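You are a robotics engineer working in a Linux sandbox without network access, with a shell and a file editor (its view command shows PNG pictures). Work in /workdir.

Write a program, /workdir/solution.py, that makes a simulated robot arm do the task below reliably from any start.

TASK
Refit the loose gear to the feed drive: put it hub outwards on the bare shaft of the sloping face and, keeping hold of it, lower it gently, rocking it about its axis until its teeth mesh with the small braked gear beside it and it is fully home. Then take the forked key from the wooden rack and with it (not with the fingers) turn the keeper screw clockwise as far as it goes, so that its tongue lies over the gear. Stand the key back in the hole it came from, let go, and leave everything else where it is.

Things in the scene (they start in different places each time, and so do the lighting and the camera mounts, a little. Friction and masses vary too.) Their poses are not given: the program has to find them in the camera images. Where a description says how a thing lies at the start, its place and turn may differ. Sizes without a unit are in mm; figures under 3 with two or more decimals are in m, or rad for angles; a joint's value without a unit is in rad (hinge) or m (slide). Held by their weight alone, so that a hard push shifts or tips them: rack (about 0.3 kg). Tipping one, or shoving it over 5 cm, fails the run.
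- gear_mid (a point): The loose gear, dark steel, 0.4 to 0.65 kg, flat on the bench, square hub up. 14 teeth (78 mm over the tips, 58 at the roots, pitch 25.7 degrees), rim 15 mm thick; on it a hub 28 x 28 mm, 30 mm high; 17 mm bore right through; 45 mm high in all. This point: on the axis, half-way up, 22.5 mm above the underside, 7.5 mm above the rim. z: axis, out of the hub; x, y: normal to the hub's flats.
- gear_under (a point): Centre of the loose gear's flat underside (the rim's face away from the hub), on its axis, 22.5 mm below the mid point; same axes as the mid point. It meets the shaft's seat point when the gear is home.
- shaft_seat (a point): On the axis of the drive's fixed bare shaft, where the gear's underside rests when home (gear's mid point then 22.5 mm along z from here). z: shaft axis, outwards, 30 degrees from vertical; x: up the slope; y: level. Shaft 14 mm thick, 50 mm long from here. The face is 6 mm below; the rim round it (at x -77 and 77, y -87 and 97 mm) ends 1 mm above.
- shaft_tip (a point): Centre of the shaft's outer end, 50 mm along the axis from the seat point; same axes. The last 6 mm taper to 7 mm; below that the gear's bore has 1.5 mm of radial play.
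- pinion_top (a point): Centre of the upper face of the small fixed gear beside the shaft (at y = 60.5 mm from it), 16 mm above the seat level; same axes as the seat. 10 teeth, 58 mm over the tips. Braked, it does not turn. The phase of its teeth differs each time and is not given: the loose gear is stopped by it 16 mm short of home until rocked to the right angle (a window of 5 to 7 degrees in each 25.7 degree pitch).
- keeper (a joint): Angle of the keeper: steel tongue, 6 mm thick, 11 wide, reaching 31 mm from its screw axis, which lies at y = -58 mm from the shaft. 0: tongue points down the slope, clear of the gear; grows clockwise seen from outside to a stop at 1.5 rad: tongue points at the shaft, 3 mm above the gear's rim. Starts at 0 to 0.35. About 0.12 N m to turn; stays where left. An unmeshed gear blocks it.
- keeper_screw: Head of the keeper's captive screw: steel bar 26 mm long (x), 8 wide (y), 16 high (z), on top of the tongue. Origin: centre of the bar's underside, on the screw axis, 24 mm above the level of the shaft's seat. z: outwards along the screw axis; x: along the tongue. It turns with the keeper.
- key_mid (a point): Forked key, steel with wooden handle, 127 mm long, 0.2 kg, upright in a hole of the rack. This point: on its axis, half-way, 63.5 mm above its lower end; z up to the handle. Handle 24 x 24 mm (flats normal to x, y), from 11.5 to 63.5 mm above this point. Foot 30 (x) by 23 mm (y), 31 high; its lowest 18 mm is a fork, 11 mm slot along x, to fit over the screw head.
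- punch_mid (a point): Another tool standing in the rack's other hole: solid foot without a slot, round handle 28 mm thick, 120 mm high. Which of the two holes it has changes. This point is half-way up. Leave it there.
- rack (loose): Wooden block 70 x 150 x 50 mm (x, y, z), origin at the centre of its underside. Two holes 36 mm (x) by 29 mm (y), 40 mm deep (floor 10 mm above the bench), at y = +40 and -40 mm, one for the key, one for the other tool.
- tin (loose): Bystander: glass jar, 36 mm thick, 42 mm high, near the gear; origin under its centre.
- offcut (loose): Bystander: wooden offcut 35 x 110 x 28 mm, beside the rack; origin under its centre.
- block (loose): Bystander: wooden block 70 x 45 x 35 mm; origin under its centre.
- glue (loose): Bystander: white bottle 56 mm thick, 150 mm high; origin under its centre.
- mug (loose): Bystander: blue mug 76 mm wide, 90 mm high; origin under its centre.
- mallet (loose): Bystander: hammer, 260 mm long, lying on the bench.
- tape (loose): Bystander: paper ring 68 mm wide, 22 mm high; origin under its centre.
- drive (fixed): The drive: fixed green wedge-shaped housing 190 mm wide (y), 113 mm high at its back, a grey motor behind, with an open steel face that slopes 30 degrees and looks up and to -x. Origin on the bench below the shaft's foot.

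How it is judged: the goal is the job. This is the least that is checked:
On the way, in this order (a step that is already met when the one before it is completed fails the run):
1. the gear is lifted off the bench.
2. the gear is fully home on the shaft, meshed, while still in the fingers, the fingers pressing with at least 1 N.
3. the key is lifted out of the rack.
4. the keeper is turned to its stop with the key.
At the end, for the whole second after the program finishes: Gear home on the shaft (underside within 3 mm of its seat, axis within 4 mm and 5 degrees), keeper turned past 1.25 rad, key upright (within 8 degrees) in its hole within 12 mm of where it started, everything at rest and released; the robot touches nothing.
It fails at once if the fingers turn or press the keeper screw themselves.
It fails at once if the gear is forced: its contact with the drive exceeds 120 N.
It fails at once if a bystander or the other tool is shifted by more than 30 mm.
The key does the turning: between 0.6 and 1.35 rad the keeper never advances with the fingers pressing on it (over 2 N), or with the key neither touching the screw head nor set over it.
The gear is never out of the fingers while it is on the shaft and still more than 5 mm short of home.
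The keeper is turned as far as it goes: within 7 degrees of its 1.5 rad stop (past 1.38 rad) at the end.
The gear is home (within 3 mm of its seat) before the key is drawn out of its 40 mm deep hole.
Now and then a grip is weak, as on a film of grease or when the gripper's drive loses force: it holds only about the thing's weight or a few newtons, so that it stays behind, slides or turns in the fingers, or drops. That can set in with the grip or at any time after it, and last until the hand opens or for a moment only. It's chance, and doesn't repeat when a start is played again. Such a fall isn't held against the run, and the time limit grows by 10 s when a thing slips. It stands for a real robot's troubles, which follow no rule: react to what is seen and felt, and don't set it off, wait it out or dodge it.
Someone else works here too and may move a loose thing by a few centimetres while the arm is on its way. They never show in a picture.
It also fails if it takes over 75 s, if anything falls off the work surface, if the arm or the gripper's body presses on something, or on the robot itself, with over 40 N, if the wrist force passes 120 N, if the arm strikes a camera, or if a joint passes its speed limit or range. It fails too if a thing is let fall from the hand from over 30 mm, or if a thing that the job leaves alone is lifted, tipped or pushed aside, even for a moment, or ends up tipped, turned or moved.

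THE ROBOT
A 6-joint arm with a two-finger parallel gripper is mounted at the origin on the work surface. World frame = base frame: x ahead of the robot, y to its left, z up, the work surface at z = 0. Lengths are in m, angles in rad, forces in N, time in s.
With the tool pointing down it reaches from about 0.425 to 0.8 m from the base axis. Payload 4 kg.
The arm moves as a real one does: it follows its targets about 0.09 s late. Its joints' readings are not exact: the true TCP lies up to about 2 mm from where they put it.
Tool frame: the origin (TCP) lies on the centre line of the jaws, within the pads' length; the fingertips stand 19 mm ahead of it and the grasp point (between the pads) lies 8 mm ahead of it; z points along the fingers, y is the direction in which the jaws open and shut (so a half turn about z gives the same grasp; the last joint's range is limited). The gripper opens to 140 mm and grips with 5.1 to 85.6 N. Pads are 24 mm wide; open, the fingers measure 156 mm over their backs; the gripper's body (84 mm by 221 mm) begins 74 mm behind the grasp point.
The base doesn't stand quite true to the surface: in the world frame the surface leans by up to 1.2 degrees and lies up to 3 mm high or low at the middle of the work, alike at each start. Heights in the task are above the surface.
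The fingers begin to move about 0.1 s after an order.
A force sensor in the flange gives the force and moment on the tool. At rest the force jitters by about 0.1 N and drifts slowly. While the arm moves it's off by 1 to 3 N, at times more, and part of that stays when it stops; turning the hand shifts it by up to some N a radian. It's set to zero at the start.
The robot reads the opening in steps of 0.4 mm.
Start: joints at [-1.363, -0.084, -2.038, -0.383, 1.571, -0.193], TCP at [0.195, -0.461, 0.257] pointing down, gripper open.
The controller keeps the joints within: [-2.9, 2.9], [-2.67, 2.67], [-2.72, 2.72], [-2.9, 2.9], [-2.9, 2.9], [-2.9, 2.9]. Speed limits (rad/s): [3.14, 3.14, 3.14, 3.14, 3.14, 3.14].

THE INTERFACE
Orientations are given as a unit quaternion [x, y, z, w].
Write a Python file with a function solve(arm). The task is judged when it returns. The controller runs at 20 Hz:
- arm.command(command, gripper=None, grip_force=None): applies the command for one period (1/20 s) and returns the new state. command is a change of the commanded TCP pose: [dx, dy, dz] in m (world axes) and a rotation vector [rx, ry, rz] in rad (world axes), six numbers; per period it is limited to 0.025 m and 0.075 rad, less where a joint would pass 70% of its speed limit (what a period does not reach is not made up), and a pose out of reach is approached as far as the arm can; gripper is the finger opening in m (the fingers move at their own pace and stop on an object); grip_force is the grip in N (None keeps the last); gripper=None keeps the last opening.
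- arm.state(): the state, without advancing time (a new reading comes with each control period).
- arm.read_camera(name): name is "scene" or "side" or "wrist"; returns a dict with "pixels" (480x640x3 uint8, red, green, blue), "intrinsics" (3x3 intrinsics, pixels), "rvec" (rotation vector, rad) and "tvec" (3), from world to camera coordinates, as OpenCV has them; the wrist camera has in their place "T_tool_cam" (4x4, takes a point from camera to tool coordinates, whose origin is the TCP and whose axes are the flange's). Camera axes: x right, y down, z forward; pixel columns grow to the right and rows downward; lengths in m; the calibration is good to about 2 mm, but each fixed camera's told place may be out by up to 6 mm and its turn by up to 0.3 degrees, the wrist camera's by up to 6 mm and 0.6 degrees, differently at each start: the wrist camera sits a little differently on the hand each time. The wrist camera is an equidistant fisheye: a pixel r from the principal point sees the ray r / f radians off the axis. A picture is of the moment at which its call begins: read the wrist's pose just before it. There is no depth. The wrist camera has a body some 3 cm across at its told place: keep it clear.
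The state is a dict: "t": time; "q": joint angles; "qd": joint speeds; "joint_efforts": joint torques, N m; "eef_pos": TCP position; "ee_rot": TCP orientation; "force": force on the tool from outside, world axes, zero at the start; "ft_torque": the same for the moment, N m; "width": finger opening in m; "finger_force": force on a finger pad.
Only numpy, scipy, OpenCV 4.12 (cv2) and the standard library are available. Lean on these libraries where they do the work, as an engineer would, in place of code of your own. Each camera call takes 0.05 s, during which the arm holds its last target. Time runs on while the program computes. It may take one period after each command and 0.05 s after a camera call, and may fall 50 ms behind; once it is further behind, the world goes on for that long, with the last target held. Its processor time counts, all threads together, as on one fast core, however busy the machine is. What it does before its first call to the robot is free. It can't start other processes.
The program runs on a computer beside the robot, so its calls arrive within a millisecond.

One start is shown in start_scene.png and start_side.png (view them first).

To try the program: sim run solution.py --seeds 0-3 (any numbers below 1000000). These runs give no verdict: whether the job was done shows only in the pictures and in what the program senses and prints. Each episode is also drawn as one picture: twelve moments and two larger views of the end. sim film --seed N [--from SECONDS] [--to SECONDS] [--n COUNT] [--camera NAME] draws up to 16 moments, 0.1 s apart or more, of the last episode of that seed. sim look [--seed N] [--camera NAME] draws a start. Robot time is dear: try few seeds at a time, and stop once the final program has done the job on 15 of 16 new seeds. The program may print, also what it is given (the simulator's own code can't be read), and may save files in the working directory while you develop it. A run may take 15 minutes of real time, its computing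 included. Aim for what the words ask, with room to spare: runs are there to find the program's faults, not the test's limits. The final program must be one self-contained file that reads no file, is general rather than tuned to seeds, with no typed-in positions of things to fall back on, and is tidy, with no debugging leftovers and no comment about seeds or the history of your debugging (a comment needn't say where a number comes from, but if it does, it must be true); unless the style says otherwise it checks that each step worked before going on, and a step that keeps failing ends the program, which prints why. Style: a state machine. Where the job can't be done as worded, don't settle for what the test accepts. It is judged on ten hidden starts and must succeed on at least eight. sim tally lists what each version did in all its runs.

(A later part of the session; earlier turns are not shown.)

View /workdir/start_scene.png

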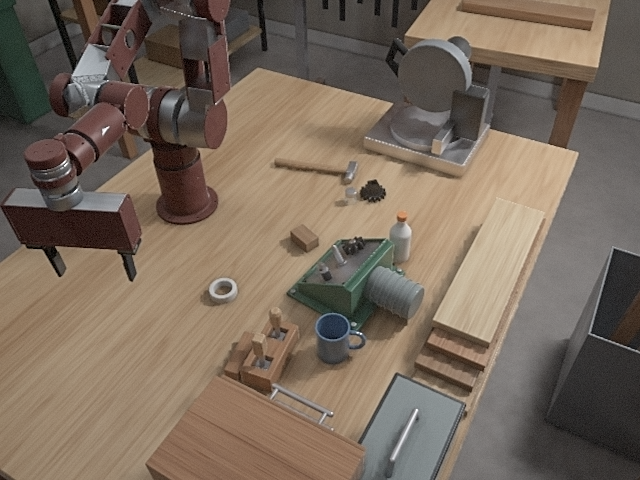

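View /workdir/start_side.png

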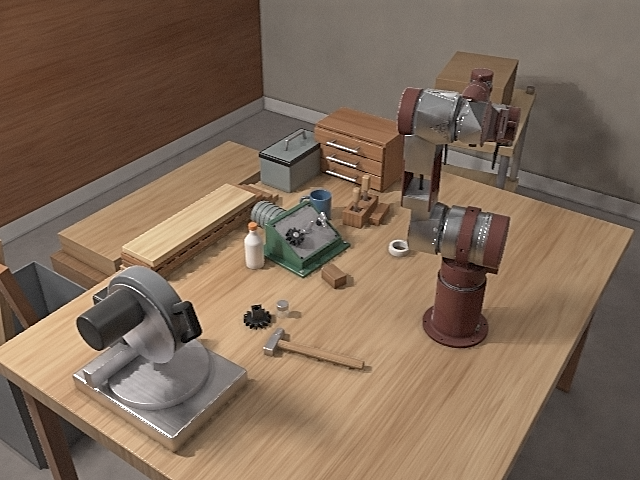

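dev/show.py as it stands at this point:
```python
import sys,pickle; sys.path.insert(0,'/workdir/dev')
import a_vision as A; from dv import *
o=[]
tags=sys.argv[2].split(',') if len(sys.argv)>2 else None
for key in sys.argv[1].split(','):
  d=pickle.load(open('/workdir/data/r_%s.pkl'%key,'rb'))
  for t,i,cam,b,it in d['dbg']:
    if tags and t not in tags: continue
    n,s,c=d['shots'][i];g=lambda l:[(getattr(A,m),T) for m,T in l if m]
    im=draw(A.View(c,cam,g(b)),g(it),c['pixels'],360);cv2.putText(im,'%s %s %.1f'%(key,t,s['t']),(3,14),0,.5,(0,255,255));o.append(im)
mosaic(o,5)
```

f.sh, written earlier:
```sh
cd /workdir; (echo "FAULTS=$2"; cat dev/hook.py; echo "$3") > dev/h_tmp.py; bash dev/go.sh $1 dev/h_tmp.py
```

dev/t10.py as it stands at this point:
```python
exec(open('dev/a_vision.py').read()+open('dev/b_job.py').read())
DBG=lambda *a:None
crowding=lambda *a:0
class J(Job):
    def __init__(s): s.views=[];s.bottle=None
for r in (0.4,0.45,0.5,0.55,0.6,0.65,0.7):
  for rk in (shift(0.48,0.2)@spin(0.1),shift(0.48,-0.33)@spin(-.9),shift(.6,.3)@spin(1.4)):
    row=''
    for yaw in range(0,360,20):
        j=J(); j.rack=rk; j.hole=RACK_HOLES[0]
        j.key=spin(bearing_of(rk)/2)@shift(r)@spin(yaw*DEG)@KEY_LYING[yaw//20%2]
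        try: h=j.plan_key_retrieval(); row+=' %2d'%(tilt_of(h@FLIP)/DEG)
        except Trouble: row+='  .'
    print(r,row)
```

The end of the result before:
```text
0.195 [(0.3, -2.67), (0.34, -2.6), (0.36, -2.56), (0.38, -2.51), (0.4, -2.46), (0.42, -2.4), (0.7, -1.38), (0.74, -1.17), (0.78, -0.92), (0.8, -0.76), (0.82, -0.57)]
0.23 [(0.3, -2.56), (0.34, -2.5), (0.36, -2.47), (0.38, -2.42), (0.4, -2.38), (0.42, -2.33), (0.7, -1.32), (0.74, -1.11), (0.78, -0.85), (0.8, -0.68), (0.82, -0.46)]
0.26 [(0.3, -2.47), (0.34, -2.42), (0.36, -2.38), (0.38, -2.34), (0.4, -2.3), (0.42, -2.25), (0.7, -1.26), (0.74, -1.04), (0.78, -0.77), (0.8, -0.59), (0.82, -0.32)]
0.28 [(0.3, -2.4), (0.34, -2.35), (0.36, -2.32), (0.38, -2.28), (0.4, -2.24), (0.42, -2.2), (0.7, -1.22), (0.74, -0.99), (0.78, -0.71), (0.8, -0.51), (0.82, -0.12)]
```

```bash
cd /workdir; bash dev/f.sh 106 "[('CARRY_GEAR',1.5,0.05,'open'),('RETURN_KEY',1.1,0.25,'open')]" | cut -c1-220; bash dev/f.sh 111 "[('CHECK_KEEPER',-1,0,'weak'),('CARRY_KEY',1.5,0.05,'open')]" "
_sd=Job.study_drive
def _x(s):
    r=_sd(s); s.pinion_phase+=14*DEG; s.keeper_angle+=0.2; return r
Job.study_drive=_x" | cut -c1-220
```

```text
seed 106: ran (72.94 s, 4.04 s of it while the program computed)
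  peaks (forces smoothed over 0.04 s; joint_speed as a share of its limit): {'wrist_N': 34.15, 'joint_speed': 0.5}
  printed:
      0.0 s  SURVEY
      3.4 s  STUDY_DRIVE
            # keeper 0.275 0.374
            # drive 0.589 [623.96 -34.55  78.77] [-1.27 -2.29] -2.174 14.0 0.281
      5.5 s  FIND_GEAR
            # gear 0.516 [515.5  296.18  -1.9 ] 0.196 [0.5  1.18]
      7.6 s  PICK_GEAR
            # plan (3, 0.0) 0.246 [0.03, 0.0, 0.03, 0.0]
            # gear 0.508 [515.53 296.46  -1.79] 0.464
            # gear 0.476 [515.32 296.74  -2.08] 0.524
            # closed 0.028 60.002
            # held 0.419 [-0.64  0.    1.01] 0.26 shift 0.226 60.0 27.588
     11.7 s  CARRY_GEAR
       !!! fault CARRY_GEAR open 13.18
            # held 0.345 [-5.4   0.   18.21] -0.186 shift 5.789 59.98 27.225
             the gear has slipped in the fingers
     14.3 s  SET_GEAR_DOWN
            # held 0.501 [-5.51  0.   18.96] -0.179 shift 6.116 59.971 27.225
     19.3 s  FIND_GEAR
            # gear 0.503 [516.95 296.08  -2.14] 0.084 [ 1.45 -0.09]
     21.5 s  PICK_GEAR
            # plan (0, 0.0) 0.241 [0.02, 0.0, 0.02, 0.0]
            # gear 0.546 [516.58 296.87  -1.43] 0.596
            # gear 0.564 [516.53 297.21  -1.1 ] 0.881
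            # closed 0.028 59.997
            # held 0.494 [-0.75  0.    1.05] 0.545 shift 0.362 59.994 27.588
     24.9 s  CARRY_GEAR
            # held 0.378 [-0.05  0.    2.94] 1.217 shift 2.555 60.0 27.588
            # seat 0.66 [-0.01  0.65  0.29] [-0.02 -0.03 -0.1 ]
     27.5 s  START_GEAR
     29.3 s  MESH_GEAR
            # home [ 1.37 -0.02  0.35] [ 0.    0.   -0.65] [-2.06  0.47 10.09] 0.437 2.0
            # held 0.253 [0.02 0.   2.5 ] 1.567 shift 2.706 60.0 27.588
     31.9 s  RELEASE_GEAR
            # seat 0.673 [ 0.07  0.02 -0.11] [ 0.   -0.05  0.07]
            # gearhome 0.259 [-1.51 -0.27 -0.63]
     33.0 s  FIND_KEY
            # rack 0.509 [ 537.15 -337.55   -0.26] -13.413 0.008
            # evidence 0.373
     35.1 s  PICK_KEY
            # plan (0, 0.0, 0) 0.663 [0.36, 0.16, 0.22, 0.09]
            # key 0.639 [-0.11  0.25 -0.69] [-0.17  0.32 -0.06]
            # key 0.675 [-0.14  0.21 -0.9 ] [-0.18  0.25  0.59]
            # closed 0.024 59.935
            # held 0.603 [-0.55  0.    1.26] 0.138 shift 0.274 59.935 23.595
     38.6 s  CARRY_KEY
            # held 0.574 [-0.25  0.    1.24] 0.307 shift 0.848 59.933 23.595
            # seat 0.614 [ 0.04 -0.03 -0.75] [ 0.   -0.01 -0.1 ]
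     41.7 s  ENGAGE_KEY
            # engaged [ 1.03 -0.23  0.51] [ 0.    0.   -0.14] [-1.18  0.43  9.92] 0.0
            # held 0.56 [-0.56  0.   -0.15] 0.405 shift 0.778 59.93 23.595
     44.1 s  TURN_KEEPER
            # turned 1.758 1.733 0.435 0.09 [ 5.15  2.04 -2.68] [0.   0.   2.51] True
     47.7 s  CHECK_KEEPER
            # held 0.515 [-1.3   0.    1.92] 0.387 shift 0.521 59.935 23.595
            # held 0.404 [-0.6   0.    1.77] 0.391 shift 0.859 59.933 23.595
            # seat 0.638 [-0.31 -0.61  0.45] [-0.    0.01  0.08]
            # keeper 1.6 0.484
     50.1 s  RETURN_KEY
       !!! fault RETURN_KEY open 51.18
             the fingers have lost what they held
     51.6 s  SEARCH_KEY
            # seat 0.532 [ 0.81  0.04 -0.49] [0.02 0.01 0.12]
            # lost [(array([ 397., -106.,   13.]), 91, 0.41), (array([686., -31., 125.]), 99, 0.15)]
     52.6 s  RETRIEVE_KEY
            # plan (3, -0.8726646259971648, 0) 2.502
            # key 0.382 [ 392.61 -105.51    8.94] 91.265
            # key 0.468 [ 392.46 -105.85    9.46] 91.373
            # closed 0.024 63.196
     59.5 s  RETURN_KEY
            # held 0.584 [-5.57  0.   21.33] 23.436 shift 52.202 59.713 23.595
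            # rack 0.053 [-5.53  2.05 -0.46] 0.017
            # rack 0.507 [ 536.71 -337.53    0.61] -13.09 0.0
            # held 0.34 [ 3.74  0.   53.12] 27.432 shift 85.963 59.713 23.595
     67.2 s  STAND_KEY
            # stood [-0.13 -0.01 -8.21] [ 0.    0.   -8.57] [-0.02  0.1  -0.21] 0.0
            # held 0.261 [ 3.5   0.   53.64] 27.481 shift 86.167 59.713 23.595
            # key 0.539 [ 5.87  4.4  -0.39] [-0.09 -0.09  0.51]
     71.5 s  done
    rec 5763
seed 106 drawn, picture: /workdir/pics/film_33_106.png
1 run
seed 111: ran (71.43 s, 2.78 s of it while the program computed)
  peaks (forces smoothed over 0.04 s; joint_speed as a share of its limit): {'wrist_N': 21.03, 'joint_speed': 0.46}
  printed:
      0.0 s  SURVEY
      3.2 s  STUDY_DRIVE
            # keeper 0.375 0.331
            # drive 0.575 [505.95 -26.54  78.75] [4.13 3.42] 6.592 27.0 0.31
      4.7 s  FIND_GEAR
            # gear 0.418 [562.8  328.71  -0.62] 0.244 [-2.2  -1.29]
      7.1 s  PICK_GEAR
            # plan (0, 0.2792526803190927) 0.741 [0.04, 0.0, 0.03, 0.0]
            # gear 0.493 [562.46 329.07  -1.49] 0.618
            # gear 0.477 [562.14 329.41  -1.85] 0.796
            # closed 0.028 59.998
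            # held 0.449 [-0.51  0.    0.97] 0.358 shift 0.099 59.999 27.588
     10.7 s  CARRY_GEAR
            # held 0.49 [-0.53  0.    0.54] 0.738 shift 0.346 59.998 27.588
            # seat 0.6 [-0.04  0.41  0.13] [-0.02 -0.04 -0.1 ]
     13.7 s  START_GEAR
     15.4 s  MESH_GEAR
            # home [ 0.27 -0.28 -1.69] [-0.73  0.06 -2.45] [-2.34 -0.06 11.41] 7.58 8.6
            # held 0.382 [-0.28  0.    1.13] -0.327 shift 0.361 59.999 27.588
     20.5 s  RELEASE_GEAR
            # seat 0.613 [-0.19  0.21 -0.48] [ 0.02 -0.07 -0.02]
            # gearhome 0.366 [-1.81 -0.07 -1.  ]
     21.7 s  FIND_KEY
            # rack 0.654 [ 398.06 -290.41   -1.94] -2.83 0.007
            # evidence -0.361
     23.6 s  PICK_KEY
            # plan (2, 0.3839724354387525, 3.141592653589793) 1.448 [0.18, 0.5, 0.14, 0.55]
            # key 0.617 [-0.66  2.57 -1.84] [ 0.32 -0.39  0.28]
            # key 0.684 [-0.05  2.07 -1.98] [ 0.06 -0.25 -0.25]
            # closed 0.024 59.946
            # held 0.598 [ 0.2  -0.   -0.51] 0.507 shift 0.953 59.946 23.595
     29.0 s  CARRY_KEY
       !!! fault CARRY_KEY open 30.52
            # held 0.547 [ 2.12 -0.   15.52] 1.032 shift 10.637 59.975 23.595
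             the key has slipped in the fingers
     33.3 s  RETURN_KEY
            # held 0.642 [ 3.05 -0.   13.44] 0.785 shift 10.132 59.973 23.595
            # rack 0.659 [-2.48  1.97 -0.87] -0.094
            # held 0.574 [ 2.91 -0.   13.98] 0.863 shift 10.342 59.974 23.595
     38.5 s  STAND_KEY
            # stood [ 0.92 -0.44 -3.34] [ 0.05 -0.   -5.04] [-1.39  1.01  8.77] 0.0
            # held 0.626 [ 2.65 -0.   15.24] 0.728 shift 10.875 59.984 23.595
            # key 0.585 [-0.82 -0.08 -1.78] [ 0.02 -0.31 -0.05]
     42.9 s  PICK_KEY
            # plan (2, 0.3839724354387525, 3.141592653589793) 1.448 [0.15, 0.46, 0.1, 0.51]
            # key 0.62 [-0.51  0.31 -1.43] [ 0.25 -0.49 -0.06]
            # key 0.695 [-0.14  0.05 -1.07] [ 0.14 -0.38 -0.11]
            # closed 0.024 59.989
            # held 0.576 [ 0.2  -0.   -0.68] 0.616 shift 1.008 59.988 23.595
     45.5 s  CARRY_KEY
            # held 0.548 [-0.95 -0.    1.32] 0.706 shift 0.47 59.988 23.595
            # seat 0.73 [-1.14  0.04 -1.16] [-0.08  0.06  0.16]
     49.7 s  ENGAGE_KEY
            # engaged [-2.    0.27  0.6 ] [ 0.1   1.38 -0.69] [ 5.74  3.66 21.74] 3.45
            # held 0.502 [ 0.17 -0.   -1.3 ] 0.02 shift 0.804 59.992 23.595
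     55.1 s  TURN_KEEPER
            # turned 1.749 1.723 1.017 0.665 [2.97 5.54 0.29] [0.1  1.38 3.22] True
     58.4 s  CHECK_KEEPER
       !!! fault CHECK_KEEPER weak 58.39
            # held 0.684 [ 0.58 -0.   -2.03] 0.376 shift 0.924 59.987 23.595
            # held 0.476 [ 0.08 -0.   -1.1 ] 0.418 shift 0.763 59.988 23.595
            # seat 0.681 [ 0.72 -0.59  0.83] [ 0.    0.02 -0.11]
            # keeper 1.575 0.503
     60.8 s  RETURN_KEY
            # held 0.651 [ 0.34 -0.   -1.54] 0.372 shift 0.811 59.988 23.595
            # rack 0.65 [-0.71 -0.22 -0.79] -0.593
            # held 0.575 [ 0.4  -0.   -1.31] 0.394 shift 0.803 59.988 23.595
     66.5 s  STAND_KEY
            # stood [ 1.01 -0.44  1.33] [ 0.    0.   -0.48] [-1.02  0.75  6.25] 0.0
            # held 0.614 [-0.23 -0.    0.54] 0.283 shift 0.287 59.987 23.595
            # key 0.599 [ 1.22 -0.48 -0.78] [ 0.16 -0.36  0.12]
     70.0 s  done
    rec 8489
seed 111 drawn, picture: /workdir/pics/film_34_111.png
1 run
```

```bash
cd /workdir; python3 dev/show.py 5763 held,key,lost,gearhome; python3 - <<'EOF'
import pickle,numpy as np
np.set_printoptions(precision=2,suppress=True,linewidth=200)
d=pickle.load(open('data/r_5763.pkl','rb'))
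for s,T,g in d['log']:
    if np.linalg.norm(s['force'])>14: print(round(s['t'],2),T[:3,3]*1e3,s['force'],s['width'],s['finger_force'])
EOF
```

View /workdir/pics/m.png

```text
57.67 [ 322.05 -188.96   16.18] [-12.46  -0.27  26.69] 0.046100999999999996 12.27981276496962
57.73 [ 322.05 -188.96   16.18] [-15.89   0.94  31.13] 0.046100999999999996 14.55270489733266
57.77 [ 322.05 -188.96   16.18] [-15.46   0.99  29.88] 0.046100999999999996 13.764027564029675
57.83 [ 322.05 -188.96   16.18] [-15.17   1.32  29.38] 0.046100999999999996 13.798640339250596
57.92 [ 322.05 -188.96   16.18] [-15.16   1.47  29.61] 0.046100999999999996 13.751644002659305
57.98 [ 322.05 -188.96   16.18] [-15.11   1.32  29.46] 0.046100999999999996 13.709822602609165
58.02 [ 322.05 -188.96   16.18] [-13.78   2.93  29.41] 0.041381999999999995 13.528197382986491
58.08 [ 322.05 -188.96   16.18] [-9.02  3.07 21.25] 0.032306999999999995 9.973989747559244
```

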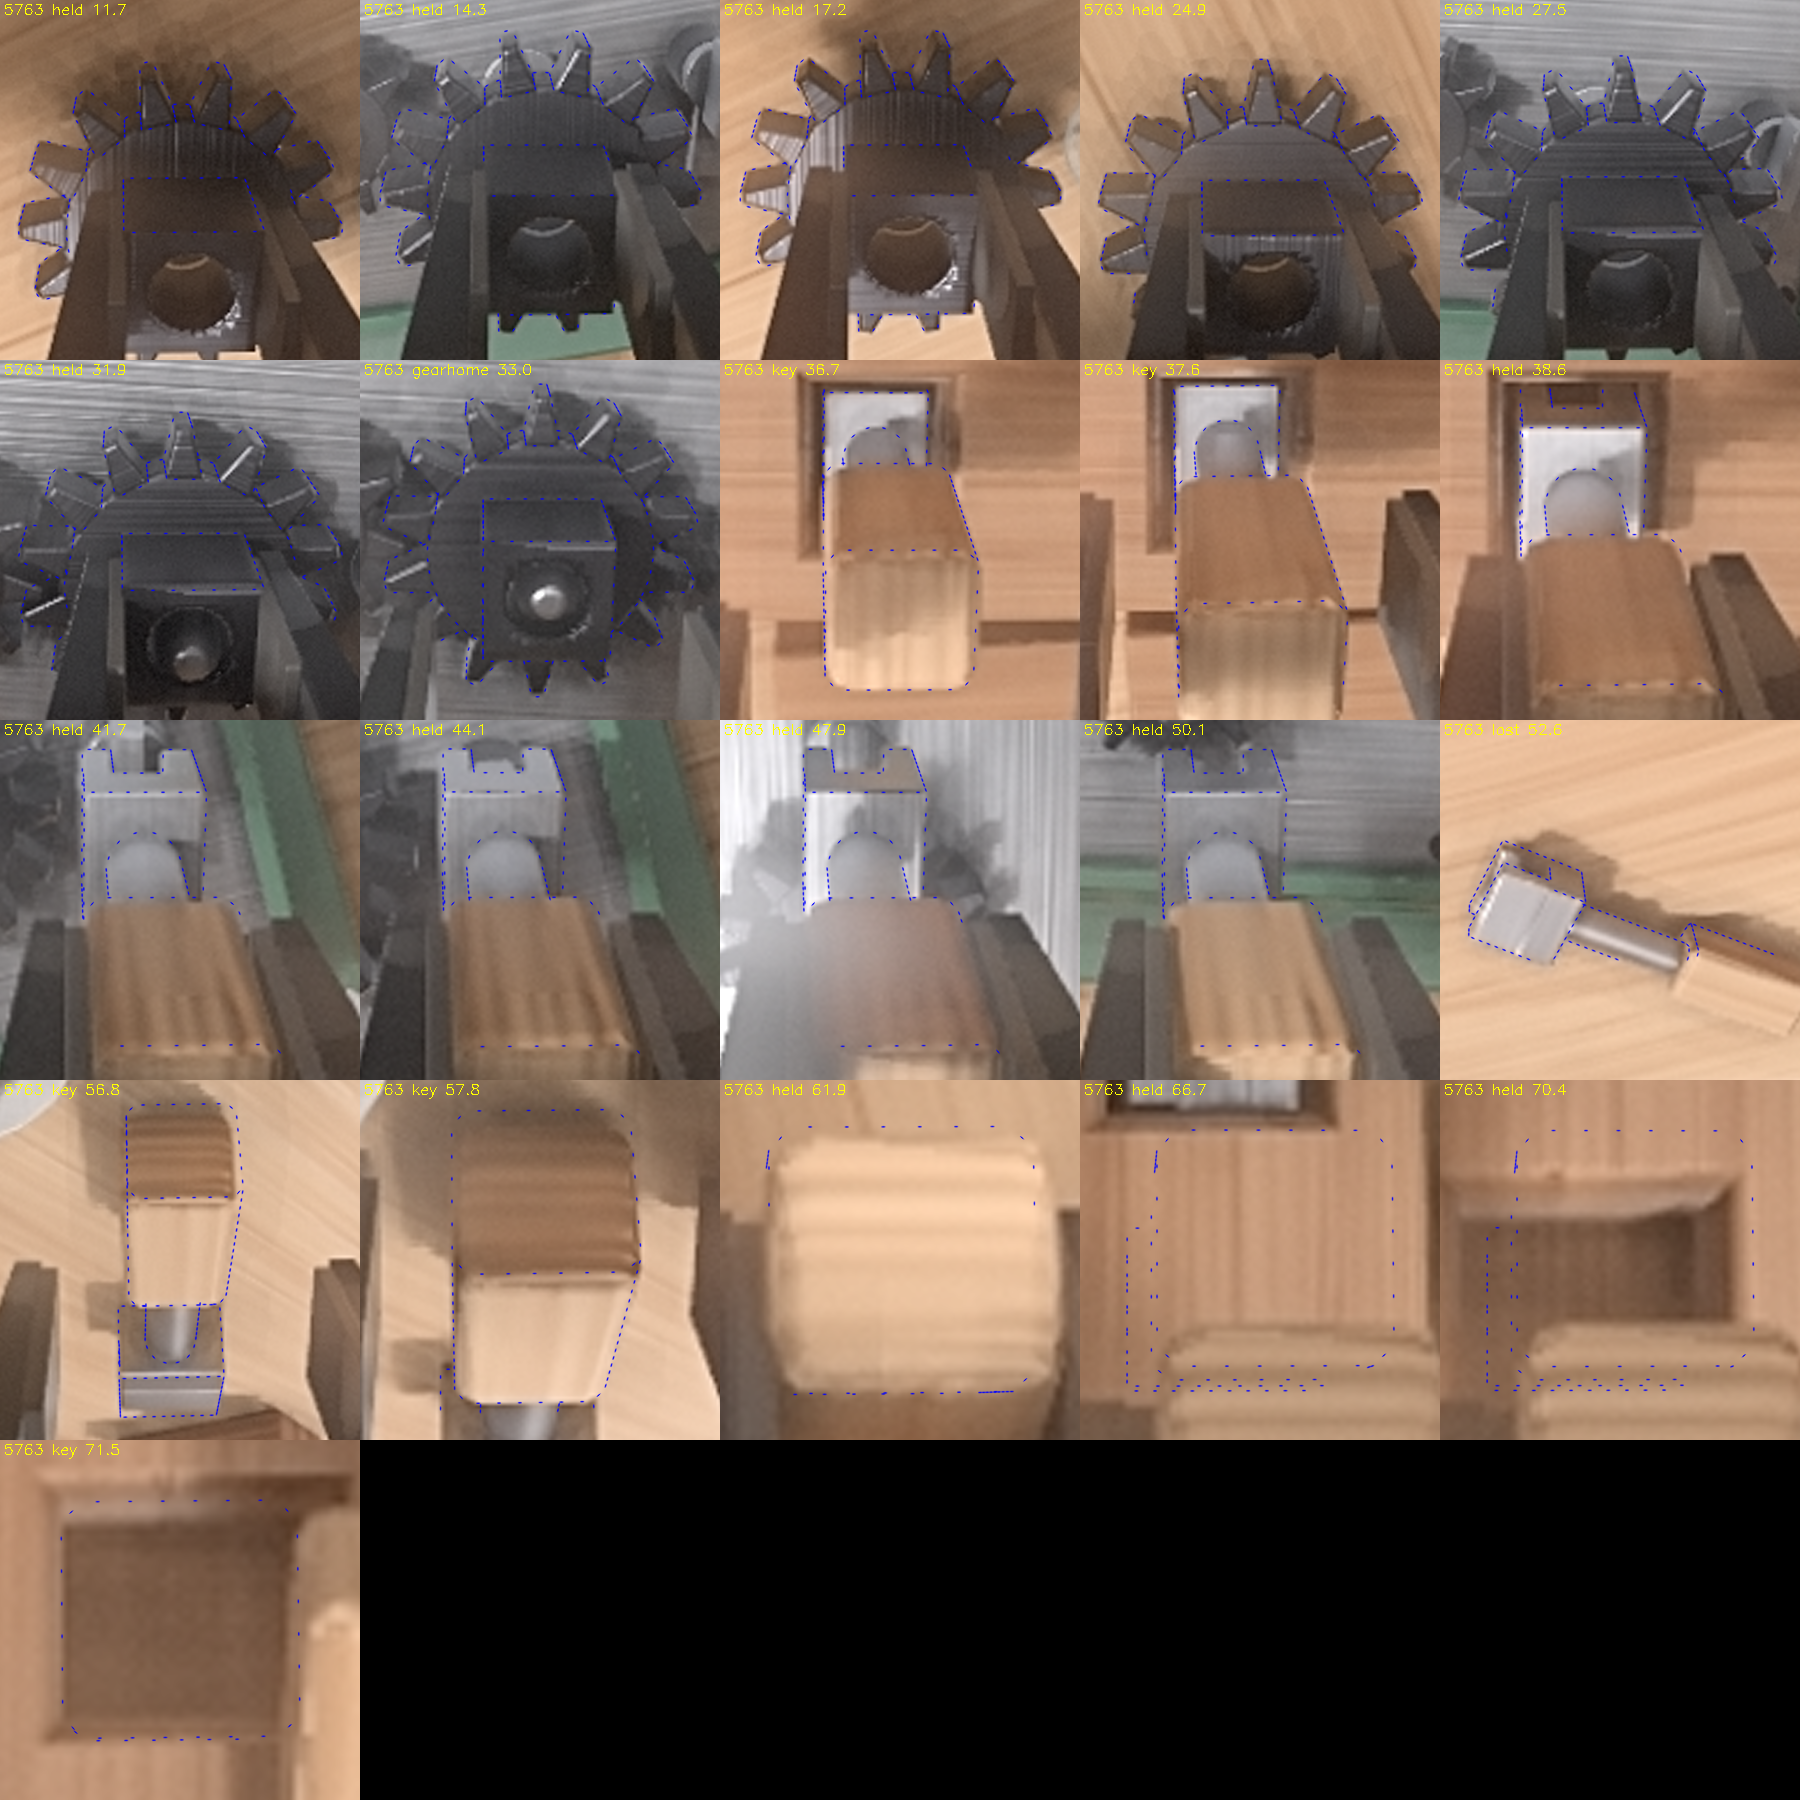

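View /workdir/pics/film_33_106.png

```bash
cd /workdir; python3 - <<'EOF'
import pickle
exec(open('/workdir/dev/a_vision.py').read()+open('dev/b_job.py').read())
d=pickle.load(open('data/r_5763.pkl','rb'))
c=d['shots'][0][2]
v=wrist_view(c,np.eye(4),d['mount'],.024)
for q in (0,1):
  for l in (-78,-65,-50,-25,-16,-8,0,8,22,40,50,65,78):
    p=v.edges(KEY,inv(grasp(.097,q,l*DEG)))[0]; print(q,l,len(p),(p[:,2]<.07).sum())
import glob
for f in glob.glob('data/r_*.pkl'):
    d=pickle.load(open(f,'rb'))
    o=[]
    for t,i,cam,b,it in d.get('dbg',[]):
        if t=='key':
            v=View(d['shots'][i][2],cam,[(globals()[m],T) for m,T in b if m]); o.append(len(v.edges(KEY,it[0][1])[0]))
    print(f,o)
EOF
```

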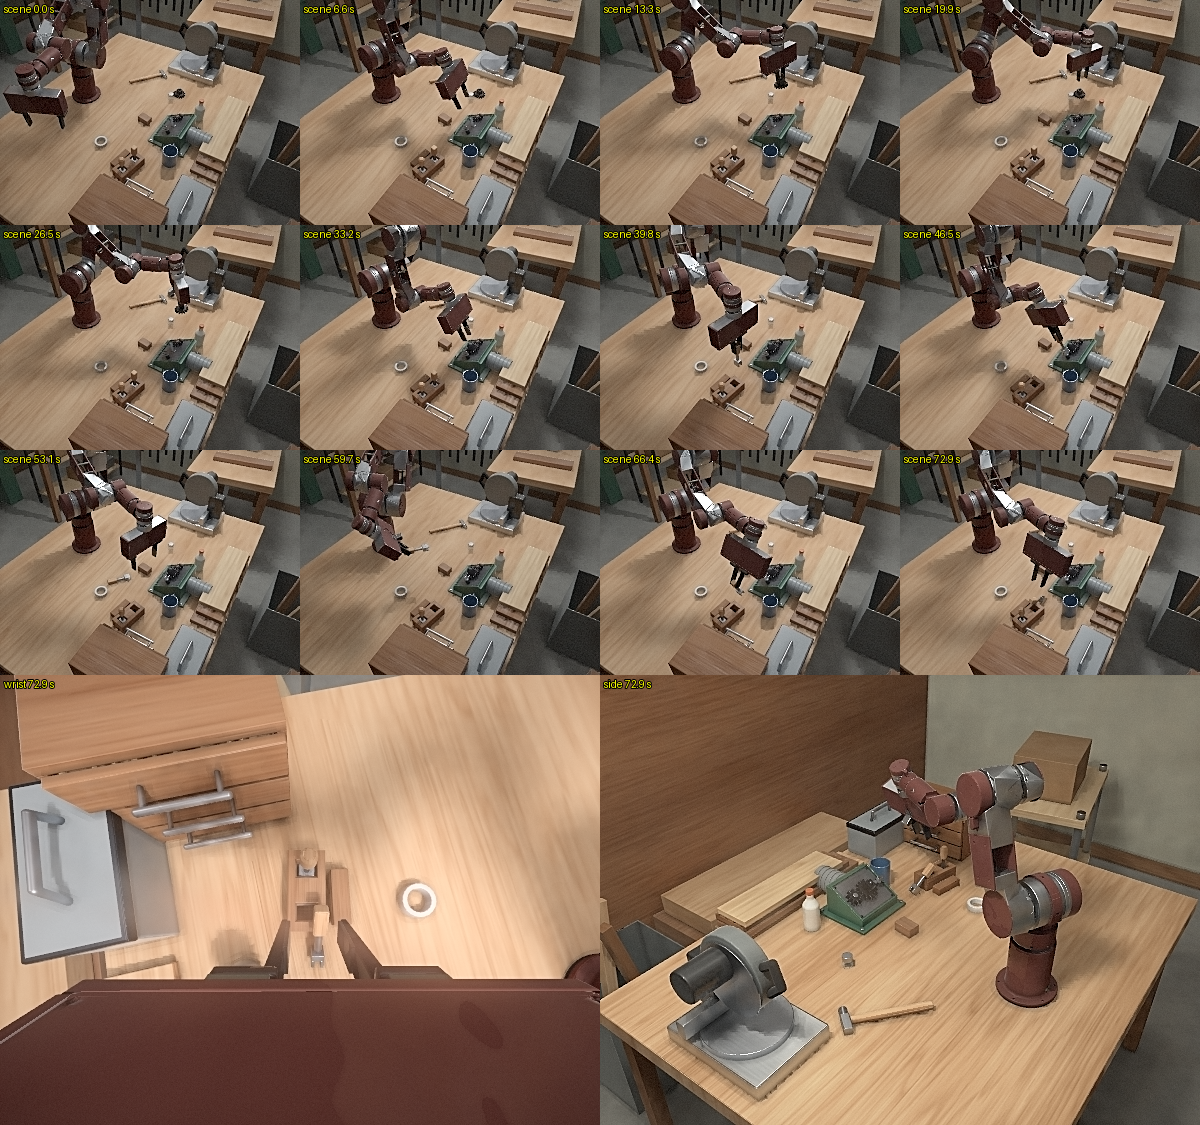

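```text
0 -78 40 0
0 -65 42 0
0 -50 51 4
0 -25 21 0
0 -16 60 25
0 -8 83 62
0 0 100 83
0 8 119 100
0 22 130 109
0 40 131 115
0 50 138 118
0 65 138 121
0 78 160 122
1 -78 40 0
1 -65 42 0
1 -50 52 5
1 -25 21 0
1 -16 61 26
1 -8 80 59
1 0 98 81
1 8 117 98
1 22 125 104
1 40 124 108
1 50 128 108
1 65 125 108
1 78 146 108
data/r_5142.pkl [124, 95, 128]
data/r_5763.pkl [127, 116, 161, 77, 35]
data/r_3080.pkl [126, 107, 126]
data/r_5010.pkl [101, 96, 103, 103, 100, 90]
data/r_7954.pkl [133, 111, 133]
data/r_1191.pkl [132, 116, 122]
data/r_0929.pkl [130, 119, 74, 38]
data/r_7767.pkl [126, 91]
data/r_3478.pkl [117, 110, 118]
data/r_1001.pkl [123, 119, 127]
data/r_2834.pkl [111, 104, 100]
data/r_4189.pkl [98, 110, 98]
data/r_2114.pkl [129, 121, 107]
data/r_8489.pkl [133, 110, 133, 133, 112, 114]
data/r_4430.pkl [101, 96, 99]
data/r_3720.pkl [75, 85, 101]
data/r_9585.pkl [129, 108, 130]
data/r_3608.pkl [115, 86, 116]
```

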